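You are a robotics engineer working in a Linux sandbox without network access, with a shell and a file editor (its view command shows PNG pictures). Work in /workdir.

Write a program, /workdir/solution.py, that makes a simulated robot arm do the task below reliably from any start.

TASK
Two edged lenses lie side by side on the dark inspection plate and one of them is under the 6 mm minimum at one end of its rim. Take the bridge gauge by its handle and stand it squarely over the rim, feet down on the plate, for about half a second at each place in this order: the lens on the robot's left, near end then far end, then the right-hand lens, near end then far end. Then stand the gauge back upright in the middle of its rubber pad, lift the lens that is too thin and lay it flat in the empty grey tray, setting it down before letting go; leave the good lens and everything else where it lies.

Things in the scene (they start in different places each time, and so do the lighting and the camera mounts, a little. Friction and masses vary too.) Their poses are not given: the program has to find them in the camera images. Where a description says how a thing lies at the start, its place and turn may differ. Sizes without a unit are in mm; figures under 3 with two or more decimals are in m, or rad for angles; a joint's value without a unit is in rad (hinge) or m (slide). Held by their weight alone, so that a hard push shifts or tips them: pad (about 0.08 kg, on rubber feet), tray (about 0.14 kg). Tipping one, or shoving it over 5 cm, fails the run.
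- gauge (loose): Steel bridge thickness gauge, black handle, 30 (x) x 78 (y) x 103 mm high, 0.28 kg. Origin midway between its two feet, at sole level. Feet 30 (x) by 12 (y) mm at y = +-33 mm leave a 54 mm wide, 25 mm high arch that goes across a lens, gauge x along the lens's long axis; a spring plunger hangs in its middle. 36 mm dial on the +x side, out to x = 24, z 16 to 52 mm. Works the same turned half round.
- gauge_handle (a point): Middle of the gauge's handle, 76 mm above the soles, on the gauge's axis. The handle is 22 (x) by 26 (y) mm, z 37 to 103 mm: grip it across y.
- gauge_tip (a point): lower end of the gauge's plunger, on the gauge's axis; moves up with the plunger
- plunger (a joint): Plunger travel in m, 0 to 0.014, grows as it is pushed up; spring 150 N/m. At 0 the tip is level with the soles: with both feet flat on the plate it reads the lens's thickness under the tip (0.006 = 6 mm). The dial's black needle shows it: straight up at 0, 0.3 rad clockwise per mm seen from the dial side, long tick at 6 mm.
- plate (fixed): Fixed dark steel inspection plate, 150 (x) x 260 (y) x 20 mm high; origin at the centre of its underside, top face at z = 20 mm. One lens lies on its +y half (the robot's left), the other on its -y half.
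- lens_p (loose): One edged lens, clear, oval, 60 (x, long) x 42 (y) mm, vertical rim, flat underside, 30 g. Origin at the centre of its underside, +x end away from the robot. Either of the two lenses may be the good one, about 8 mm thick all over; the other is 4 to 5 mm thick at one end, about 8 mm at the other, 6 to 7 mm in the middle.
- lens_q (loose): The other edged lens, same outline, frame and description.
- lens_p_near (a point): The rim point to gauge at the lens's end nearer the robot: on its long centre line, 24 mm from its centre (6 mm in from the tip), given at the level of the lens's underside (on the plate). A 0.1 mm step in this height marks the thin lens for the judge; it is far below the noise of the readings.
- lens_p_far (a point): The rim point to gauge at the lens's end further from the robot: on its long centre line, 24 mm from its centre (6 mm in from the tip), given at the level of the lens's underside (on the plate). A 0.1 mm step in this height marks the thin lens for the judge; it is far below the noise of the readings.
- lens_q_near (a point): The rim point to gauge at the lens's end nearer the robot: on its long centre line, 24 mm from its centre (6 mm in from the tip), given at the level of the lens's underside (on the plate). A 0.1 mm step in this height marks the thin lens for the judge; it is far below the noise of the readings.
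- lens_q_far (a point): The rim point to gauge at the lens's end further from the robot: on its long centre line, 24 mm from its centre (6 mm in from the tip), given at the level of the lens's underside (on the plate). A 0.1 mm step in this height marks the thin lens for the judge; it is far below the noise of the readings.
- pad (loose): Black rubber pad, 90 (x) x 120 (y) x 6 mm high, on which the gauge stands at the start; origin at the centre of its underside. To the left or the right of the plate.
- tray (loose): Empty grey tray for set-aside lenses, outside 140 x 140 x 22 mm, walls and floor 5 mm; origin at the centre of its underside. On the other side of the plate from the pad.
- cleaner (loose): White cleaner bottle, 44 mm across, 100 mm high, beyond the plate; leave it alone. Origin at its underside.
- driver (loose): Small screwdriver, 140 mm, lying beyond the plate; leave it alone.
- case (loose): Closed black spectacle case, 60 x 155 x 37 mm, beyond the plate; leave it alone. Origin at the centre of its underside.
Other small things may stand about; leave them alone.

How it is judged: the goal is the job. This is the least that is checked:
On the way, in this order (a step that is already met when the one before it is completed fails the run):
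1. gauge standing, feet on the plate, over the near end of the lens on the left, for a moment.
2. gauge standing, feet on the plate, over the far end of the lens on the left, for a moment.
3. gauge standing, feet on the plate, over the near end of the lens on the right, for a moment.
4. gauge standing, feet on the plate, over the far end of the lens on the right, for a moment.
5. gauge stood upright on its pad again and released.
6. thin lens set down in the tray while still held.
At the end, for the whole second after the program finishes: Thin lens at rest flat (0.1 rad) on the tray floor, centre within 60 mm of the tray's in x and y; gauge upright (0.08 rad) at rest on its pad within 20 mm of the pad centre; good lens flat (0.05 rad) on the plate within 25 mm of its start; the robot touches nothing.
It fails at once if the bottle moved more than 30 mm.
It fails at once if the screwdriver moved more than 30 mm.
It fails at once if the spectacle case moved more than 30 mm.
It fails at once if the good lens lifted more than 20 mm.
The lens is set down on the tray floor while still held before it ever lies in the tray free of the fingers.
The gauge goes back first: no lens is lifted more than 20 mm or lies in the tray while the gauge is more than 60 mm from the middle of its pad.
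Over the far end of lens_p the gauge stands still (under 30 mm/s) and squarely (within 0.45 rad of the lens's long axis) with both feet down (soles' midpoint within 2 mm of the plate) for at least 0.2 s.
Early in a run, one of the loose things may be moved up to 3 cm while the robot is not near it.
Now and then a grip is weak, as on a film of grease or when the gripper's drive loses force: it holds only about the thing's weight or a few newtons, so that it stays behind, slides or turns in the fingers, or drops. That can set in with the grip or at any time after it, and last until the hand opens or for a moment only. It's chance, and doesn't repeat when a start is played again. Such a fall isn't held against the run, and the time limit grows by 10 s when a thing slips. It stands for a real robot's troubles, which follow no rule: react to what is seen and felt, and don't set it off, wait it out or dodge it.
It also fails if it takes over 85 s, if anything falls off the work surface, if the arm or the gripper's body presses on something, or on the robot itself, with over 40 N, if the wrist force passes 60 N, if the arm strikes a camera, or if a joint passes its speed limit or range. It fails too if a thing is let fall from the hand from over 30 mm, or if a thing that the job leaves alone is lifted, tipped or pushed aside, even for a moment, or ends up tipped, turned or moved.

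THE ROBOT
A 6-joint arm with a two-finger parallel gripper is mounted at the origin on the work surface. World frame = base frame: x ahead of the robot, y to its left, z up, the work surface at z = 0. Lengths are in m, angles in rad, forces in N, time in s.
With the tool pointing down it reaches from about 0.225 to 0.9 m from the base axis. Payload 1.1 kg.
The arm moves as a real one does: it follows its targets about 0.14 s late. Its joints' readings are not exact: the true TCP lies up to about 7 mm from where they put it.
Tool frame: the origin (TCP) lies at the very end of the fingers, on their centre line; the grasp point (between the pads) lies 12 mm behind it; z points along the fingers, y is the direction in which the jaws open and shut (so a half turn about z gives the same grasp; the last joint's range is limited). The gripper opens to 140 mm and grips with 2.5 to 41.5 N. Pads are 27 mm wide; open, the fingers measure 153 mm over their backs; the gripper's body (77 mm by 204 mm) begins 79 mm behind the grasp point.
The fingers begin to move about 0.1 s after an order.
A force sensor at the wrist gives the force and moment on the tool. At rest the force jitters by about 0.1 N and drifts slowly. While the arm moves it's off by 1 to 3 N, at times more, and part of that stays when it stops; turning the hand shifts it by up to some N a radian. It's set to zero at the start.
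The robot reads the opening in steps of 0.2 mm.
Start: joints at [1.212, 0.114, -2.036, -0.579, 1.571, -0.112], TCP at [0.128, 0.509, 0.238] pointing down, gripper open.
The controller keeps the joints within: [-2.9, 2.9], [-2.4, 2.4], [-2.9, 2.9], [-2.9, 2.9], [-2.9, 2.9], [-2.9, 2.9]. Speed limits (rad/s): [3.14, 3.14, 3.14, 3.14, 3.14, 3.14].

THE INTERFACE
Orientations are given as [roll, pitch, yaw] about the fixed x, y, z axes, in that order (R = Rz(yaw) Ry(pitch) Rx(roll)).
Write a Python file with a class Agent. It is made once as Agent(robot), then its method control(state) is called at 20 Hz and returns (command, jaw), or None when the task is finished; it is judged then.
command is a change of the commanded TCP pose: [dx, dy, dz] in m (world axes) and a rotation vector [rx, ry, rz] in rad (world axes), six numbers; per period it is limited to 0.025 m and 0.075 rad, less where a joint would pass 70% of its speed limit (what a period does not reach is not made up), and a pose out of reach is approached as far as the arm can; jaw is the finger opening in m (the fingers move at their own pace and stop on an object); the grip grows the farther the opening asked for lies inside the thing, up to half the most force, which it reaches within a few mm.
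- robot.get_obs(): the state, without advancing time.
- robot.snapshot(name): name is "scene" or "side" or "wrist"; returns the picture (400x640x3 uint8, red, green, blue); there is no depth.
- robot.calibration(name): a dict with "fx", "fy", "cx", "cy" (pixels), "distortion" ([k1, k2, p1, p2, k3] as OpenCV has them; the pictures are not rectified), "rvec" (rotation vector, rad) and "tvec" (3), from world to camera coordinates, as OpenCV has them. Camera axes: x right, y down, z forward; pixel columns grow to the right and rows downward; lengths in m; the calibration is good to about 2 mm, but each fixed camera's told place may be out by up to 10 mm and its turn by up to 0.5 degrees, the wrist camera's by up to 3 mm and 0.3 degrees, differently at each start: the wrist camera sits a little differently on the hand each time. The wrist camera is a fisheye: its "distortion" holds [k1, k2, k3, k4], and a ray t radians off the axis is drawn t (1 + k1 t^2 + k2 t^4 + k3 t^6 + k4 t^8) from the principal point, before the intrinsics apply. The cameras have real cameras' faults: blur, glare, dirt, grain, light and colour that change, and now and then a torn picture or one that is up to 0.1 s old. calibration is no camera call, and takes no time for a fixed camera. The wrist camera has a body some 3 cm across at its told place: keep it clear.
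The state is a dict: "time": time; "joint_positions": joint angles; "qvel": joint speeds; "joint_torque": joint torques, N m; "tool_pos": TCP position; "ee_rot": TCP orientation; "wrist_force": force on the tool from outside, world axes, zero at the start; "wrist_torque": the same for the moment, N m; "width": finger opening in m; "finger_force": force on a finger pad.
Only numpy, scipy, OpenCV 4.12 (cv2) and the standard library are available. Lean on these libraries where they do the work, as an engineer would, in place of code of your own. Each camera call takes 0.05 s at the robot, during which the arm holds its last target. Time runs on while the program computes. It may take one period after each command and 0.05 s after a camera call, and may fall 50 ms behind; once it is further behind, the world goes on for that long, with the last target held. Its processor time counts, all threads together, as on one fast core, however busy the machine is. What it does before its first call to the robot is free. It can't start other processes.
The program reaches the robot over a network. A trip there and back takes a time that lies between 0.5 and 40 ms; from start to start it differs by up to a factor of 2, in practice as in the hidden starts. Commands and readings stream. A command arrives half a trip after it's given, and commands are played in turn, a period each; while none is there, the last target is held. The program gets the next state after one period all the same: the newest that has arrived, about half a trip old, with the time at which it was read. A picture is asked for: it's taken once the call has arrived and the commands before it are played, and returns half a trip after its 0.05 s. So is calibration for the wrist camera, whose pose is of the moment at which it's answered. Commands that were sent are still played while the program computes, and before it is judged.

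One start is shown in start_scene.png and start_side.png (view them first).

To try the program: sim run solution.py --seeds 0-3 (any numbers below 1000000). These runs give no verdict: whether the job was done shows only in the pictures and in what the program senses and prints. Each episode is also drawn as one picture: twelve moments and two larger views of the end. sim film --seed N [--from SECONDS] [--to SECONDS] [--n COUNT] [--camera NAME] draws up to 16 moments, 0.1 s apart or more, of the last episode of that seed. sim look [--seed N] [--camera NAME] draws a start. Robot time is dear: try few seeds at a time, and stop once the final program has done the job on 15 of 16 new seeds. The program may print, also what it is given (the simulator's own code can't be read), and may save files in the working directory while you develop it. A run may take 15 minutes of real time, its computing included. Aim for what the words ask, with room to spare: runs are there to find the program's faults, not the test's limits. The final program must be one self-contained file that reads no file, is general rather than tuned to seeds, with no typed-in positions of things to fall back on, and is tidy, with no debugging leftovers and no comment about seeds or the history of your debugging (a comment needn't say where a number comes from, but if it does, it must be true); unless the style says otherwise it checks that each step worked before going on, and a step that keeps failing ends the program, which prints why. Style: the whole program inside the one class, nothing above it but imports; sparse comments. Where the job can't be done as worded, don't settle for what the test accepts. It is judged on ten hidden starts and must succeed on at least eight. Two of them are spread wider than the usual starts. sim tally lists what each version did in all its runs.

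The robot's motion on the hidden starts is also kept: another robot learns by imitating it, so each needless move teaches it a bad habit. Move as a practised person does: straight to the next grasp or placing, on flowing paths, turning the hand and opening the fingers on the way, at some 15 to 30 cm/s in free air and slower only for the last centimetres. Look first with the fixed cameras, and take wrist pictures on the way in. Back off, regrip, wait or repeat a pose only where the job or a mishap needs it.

View /workdir/start_scene.png

View /workdir/start_side.png

```bash
cd /workdir; ls -la; sim --help; sim run --help; sim look --help; sim film --help; nproc; python3 -V
```

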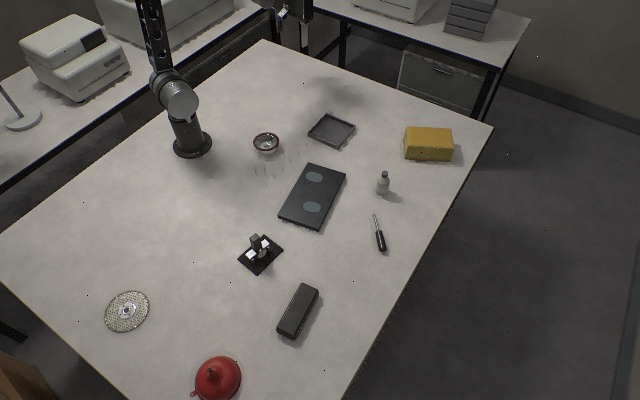

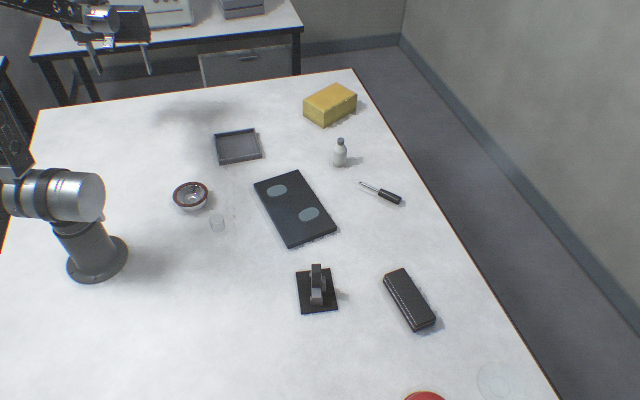

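```text
total 744
drwxr-xr-x  3 agent agent   4096 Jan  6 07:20 .
drwxr-xr-x 23 root  root    4096 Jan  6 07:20 ..
drwxr-xr-x  2 agent agent   4096 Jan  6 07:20 pics
-rw-r--r--  1 agent agent 349945 Jan  1  1970 start_scene.png
-rw-r--r--  1 agent agent 394190 Jan  1  1970 start_side.png
usage: sim [-h] {run,look,film,tally} ...

positional arguments:
  {run,look,film,tally}

options:
  -h, --help            show this help message and exit
usage: sim run [-h] [--seeds SEEDS] [--film] program

positional arguments:
  program

options:
  -h, --help     show this help message and exit
  --seeds SEEDS
  --film
usage: sim look [-h] [--seed SEED] [--camera CAMERA]

options:
  -h, --help       show this help message and exit
  --seed SEED
  --camera CAMERA
usage: sim film [-h] [--seed SEED] [--from START] [--to STOP] [--n N]
                [--camera CAMERA]

options:
  -h, --help       show this help message and exit
  --seed SEED
  --from START
  --to STOP
  --n N
  --camera CAMERA
4
Python 3.13.15
```

```bash
cd /workdir; ls pics; for s in 0 1; do sim look --seed $s; done; sim look --seed 0 --camera wrist; ls -la pics; sim tally
```

```text
picture: /workdir/pics/look_1.png
picture: /workdir/pics/look_2.png
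picture: /workdir/pics/look_3.png
total 1204
drwxr-xr-x 2 agent agent   4096 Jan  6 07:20 .
drwxr-xr-x 3 agent agent   4096 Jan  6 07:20 ..
-rw-r--r-- 1 agent agent 478212 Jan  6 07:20 look_1.png
-rw-r--r-- 1 agent agent 328481 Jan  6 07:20 look_2.png
-rw-r--r-- 1 agent agent 413037 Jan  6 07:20 look_3.png
no runs yet
```

View /workdir/pics/look_1.png

View /workdir/pics/look_2.png

View /workdir/pics/look_3.png

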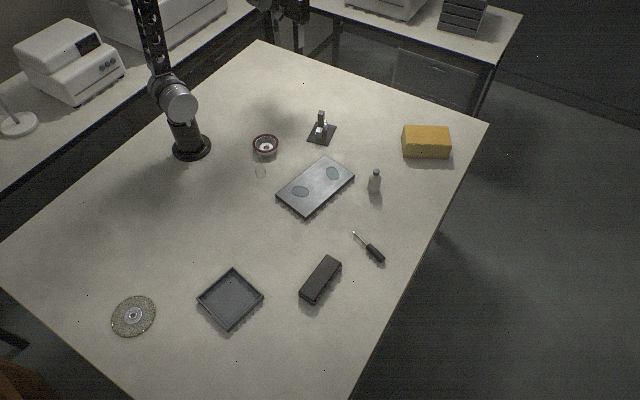

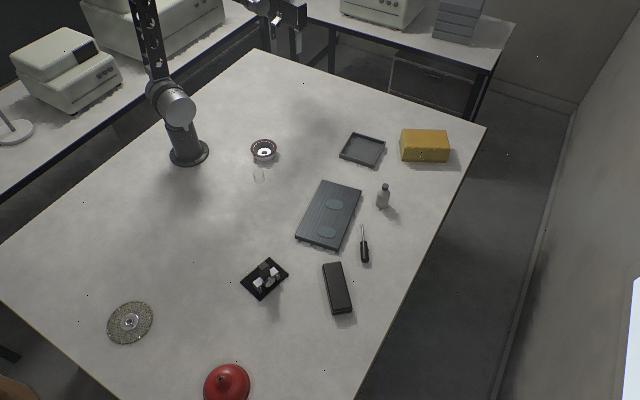

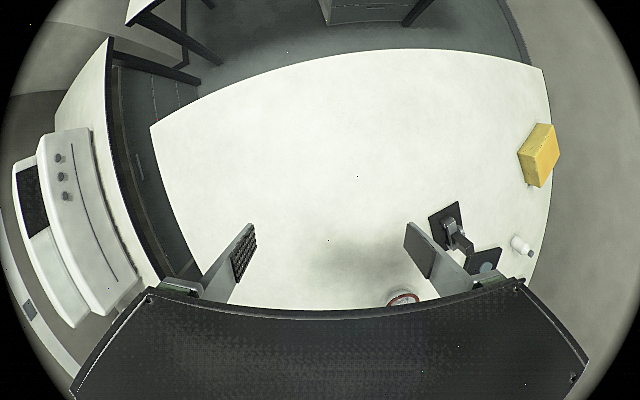

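```bash
cd /workdir; mkdir -p dev data; cat > dev/probe0.py <<'E'
import numpy as np, cv2, pickle, time, os
class Agent:
    def __init__(s, robot):
        s.r=robot
    def control(s, st):
        r=s.r
        d={'st':st}
        for n in ('scene','side','wrist'):
            d[n]=(r.calibration(n),[r.snapshot(n) for _ in range(2)])
        k=len([f for f in os.listdir('/workdir/data') if f.startswith('p0_')])
        pickle.dump(d,open('/workdir/data/p0_%d_%d.pkl'%(k,os.getpid()),'wb'))
        print(st); 
        for n in ('scene','side','wrist'): print(n,d[n][0])
        print(r.get_obs()['time'], [a for a in dir(r) if not a.startswith('_')])
        return None
E
time sim run dev/probe0.py --seeds 0-1; ls data pics
```

```text
seed 0: ran (1.76 s)
  peaks (forces smoothed over 0.04 s; joint_speed as a share of its limit): {'wrist_N': 0.02, 'joint_speed': 0.0}
  printed:
    {'time': 0.0, 'joint_positions': array([ 1.21199831,  0.11447886, -2.03697542, -0.57776244,  1.57080531,
           -0.11200471]), 'qvel': array([ 1.03501309e-03, -8.70064331e-04, -1.73725697e-03, -2.52683947e-04,
           -2.33497563e-03,  2.95756653e-05]), 'joint_torque': array([ 4.43614445e-03, -1.28565663e+01,  1.01982894e+01, -2.14389772e+00,
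           -7.89781549e-03,  2.68291075e-03]), 'tool_pos': array([0.12797599, 0.5083554 , 0.23737438]), 'ee_rot': array([-3.14126009e+00,  2.87636973e-03,  1.32400348e+00]), 'wrist_force': array([0., 0., 0.]), 'wrist_torque': array([-6.94845687e-05, -9.77670080e-04,  5.91402799e-04]), 'finger_force': 0.0, 'width': 0.13959}
    scene {'fx': 385.92777777777775, 'fy': 385.7611111111111, 'cx': 319.6722222222222, 'cy': 204.13333333333333, 'distortion': array([-7.390e-03, -5.318e-02, -5.800e-04,  2.000e-05,  3.621e-02]), 'rvec': array([ 2.42498005,  0.67750549, -0.22374483]), 'tvec': array([-0.4970379 , -0.20662296,  1.51035692])}
    side {'fx': 426.07, 'fy': 426.07, 'cx': 319.585, 'cy': 199.695, 'distortion': array([0., 0., 0., 0., 0.]), 'rvec': array([ 2.34712022, -0.33970305,  0.14165107]), 'tvec': array([-0.5836235 ,  0.15641654,  1.0970516 ])}
    wrist {'fx': 213.0, 'fy': 213.1, 'cx': 319.5, 'cy': 199.5, 'distortion': array([-0.0129, -0.0052,  0.    ,  0.    ]), 'rvec': array([-2.82603264,  0.35126983,  0.05198759]), 'tvec': array([0.01024449, 0.46316922, 0.56961431])}
    0.45 ['IKError', 'calibration', 'get_obs', 'snapshot']
seed 1: ran (1.72 s)
  peaks (forces smoothed over 0.04 s; joint_speed as a share of its limit): {'wrist_N': 0.02, 'joint_speed': 0.0}
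  printed:
    {'time': 0.0, 'joint_positions': array([ 1.21200036,  0.11448074, -2.03697829, -0.57776448,  1.57080589,
           -0.11199927]), 'qvel': array([-0.00070752,  0.0003583 , -0.00136561,  0.00069118,  0.00251394,
            0.00222825]), 'joint_torque': array([ 5.86558824e-03, -1.28652102e+01,  1.02015519e+01, -2.14291880e+00,
           -6.13688059e-04,  6.18465710e-03]), 'tool_pos': array([0.12797453, 0.50835495, 0.23737236]), 'ee_rot': array([-3.14125923e+00,  2.87899565e-03,  1.32400009e+00]), 'wrist_force': array([0., 0., 0.]), 'wrist_torque': array([0.01133175, 0.00755407, 0.00426993]), 'finger_force': 0.0, 'width': 0.13959}
    scene {'fx': 385.92777777777775, 'fy': 385.7611111111111, 'cx': 319.6722222222222, 'cy': 204.13333333333333, 'distortion': array([-7.390e-03, -5.318e-02, -5.800e-04,  2.000e-05,  3.621e-02]), 'rvec': array([ 2.39534063,  0.66127309, -0.21964938]), 'tvec': array([-0.50807761, -0.19942974,  1.489468  ])}
    side {'fx': 426.07, 'fy': 426.07, 'cx': 319.585, 'cy': 199.695, 'distortion': array([0., 0., 0., 0., 0.]), 'rvec': array([ 2.35266782, -0.38381686,  0.12526565]), 'tvec': array([-0.57532526,  0.18225158,  1.09960927])}
    wrist {'fx': 213.0, 'fy': 213.1, 'cx': 319.5, 'cy': 199.5, 'distortion': array([-0.0129, -0.0052,  0.    ,  0.    ]), 'rvec': array([-2.82603218,  0.35126955,  0.05198854]), 'tvec': array([0.01024464, 0.46316893, 0.5696142 ])}
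    0.4083 ['IKError', 'calibration', 'get_obs', 'snapshot']
2 run
data:
p0_0_1072.pkl
p0_1_1073.pkl

pics:
look_1.png
look_2.png
look_3.png

real	0m3.354s
user	0m0.025s
sys	0m0.004s
```

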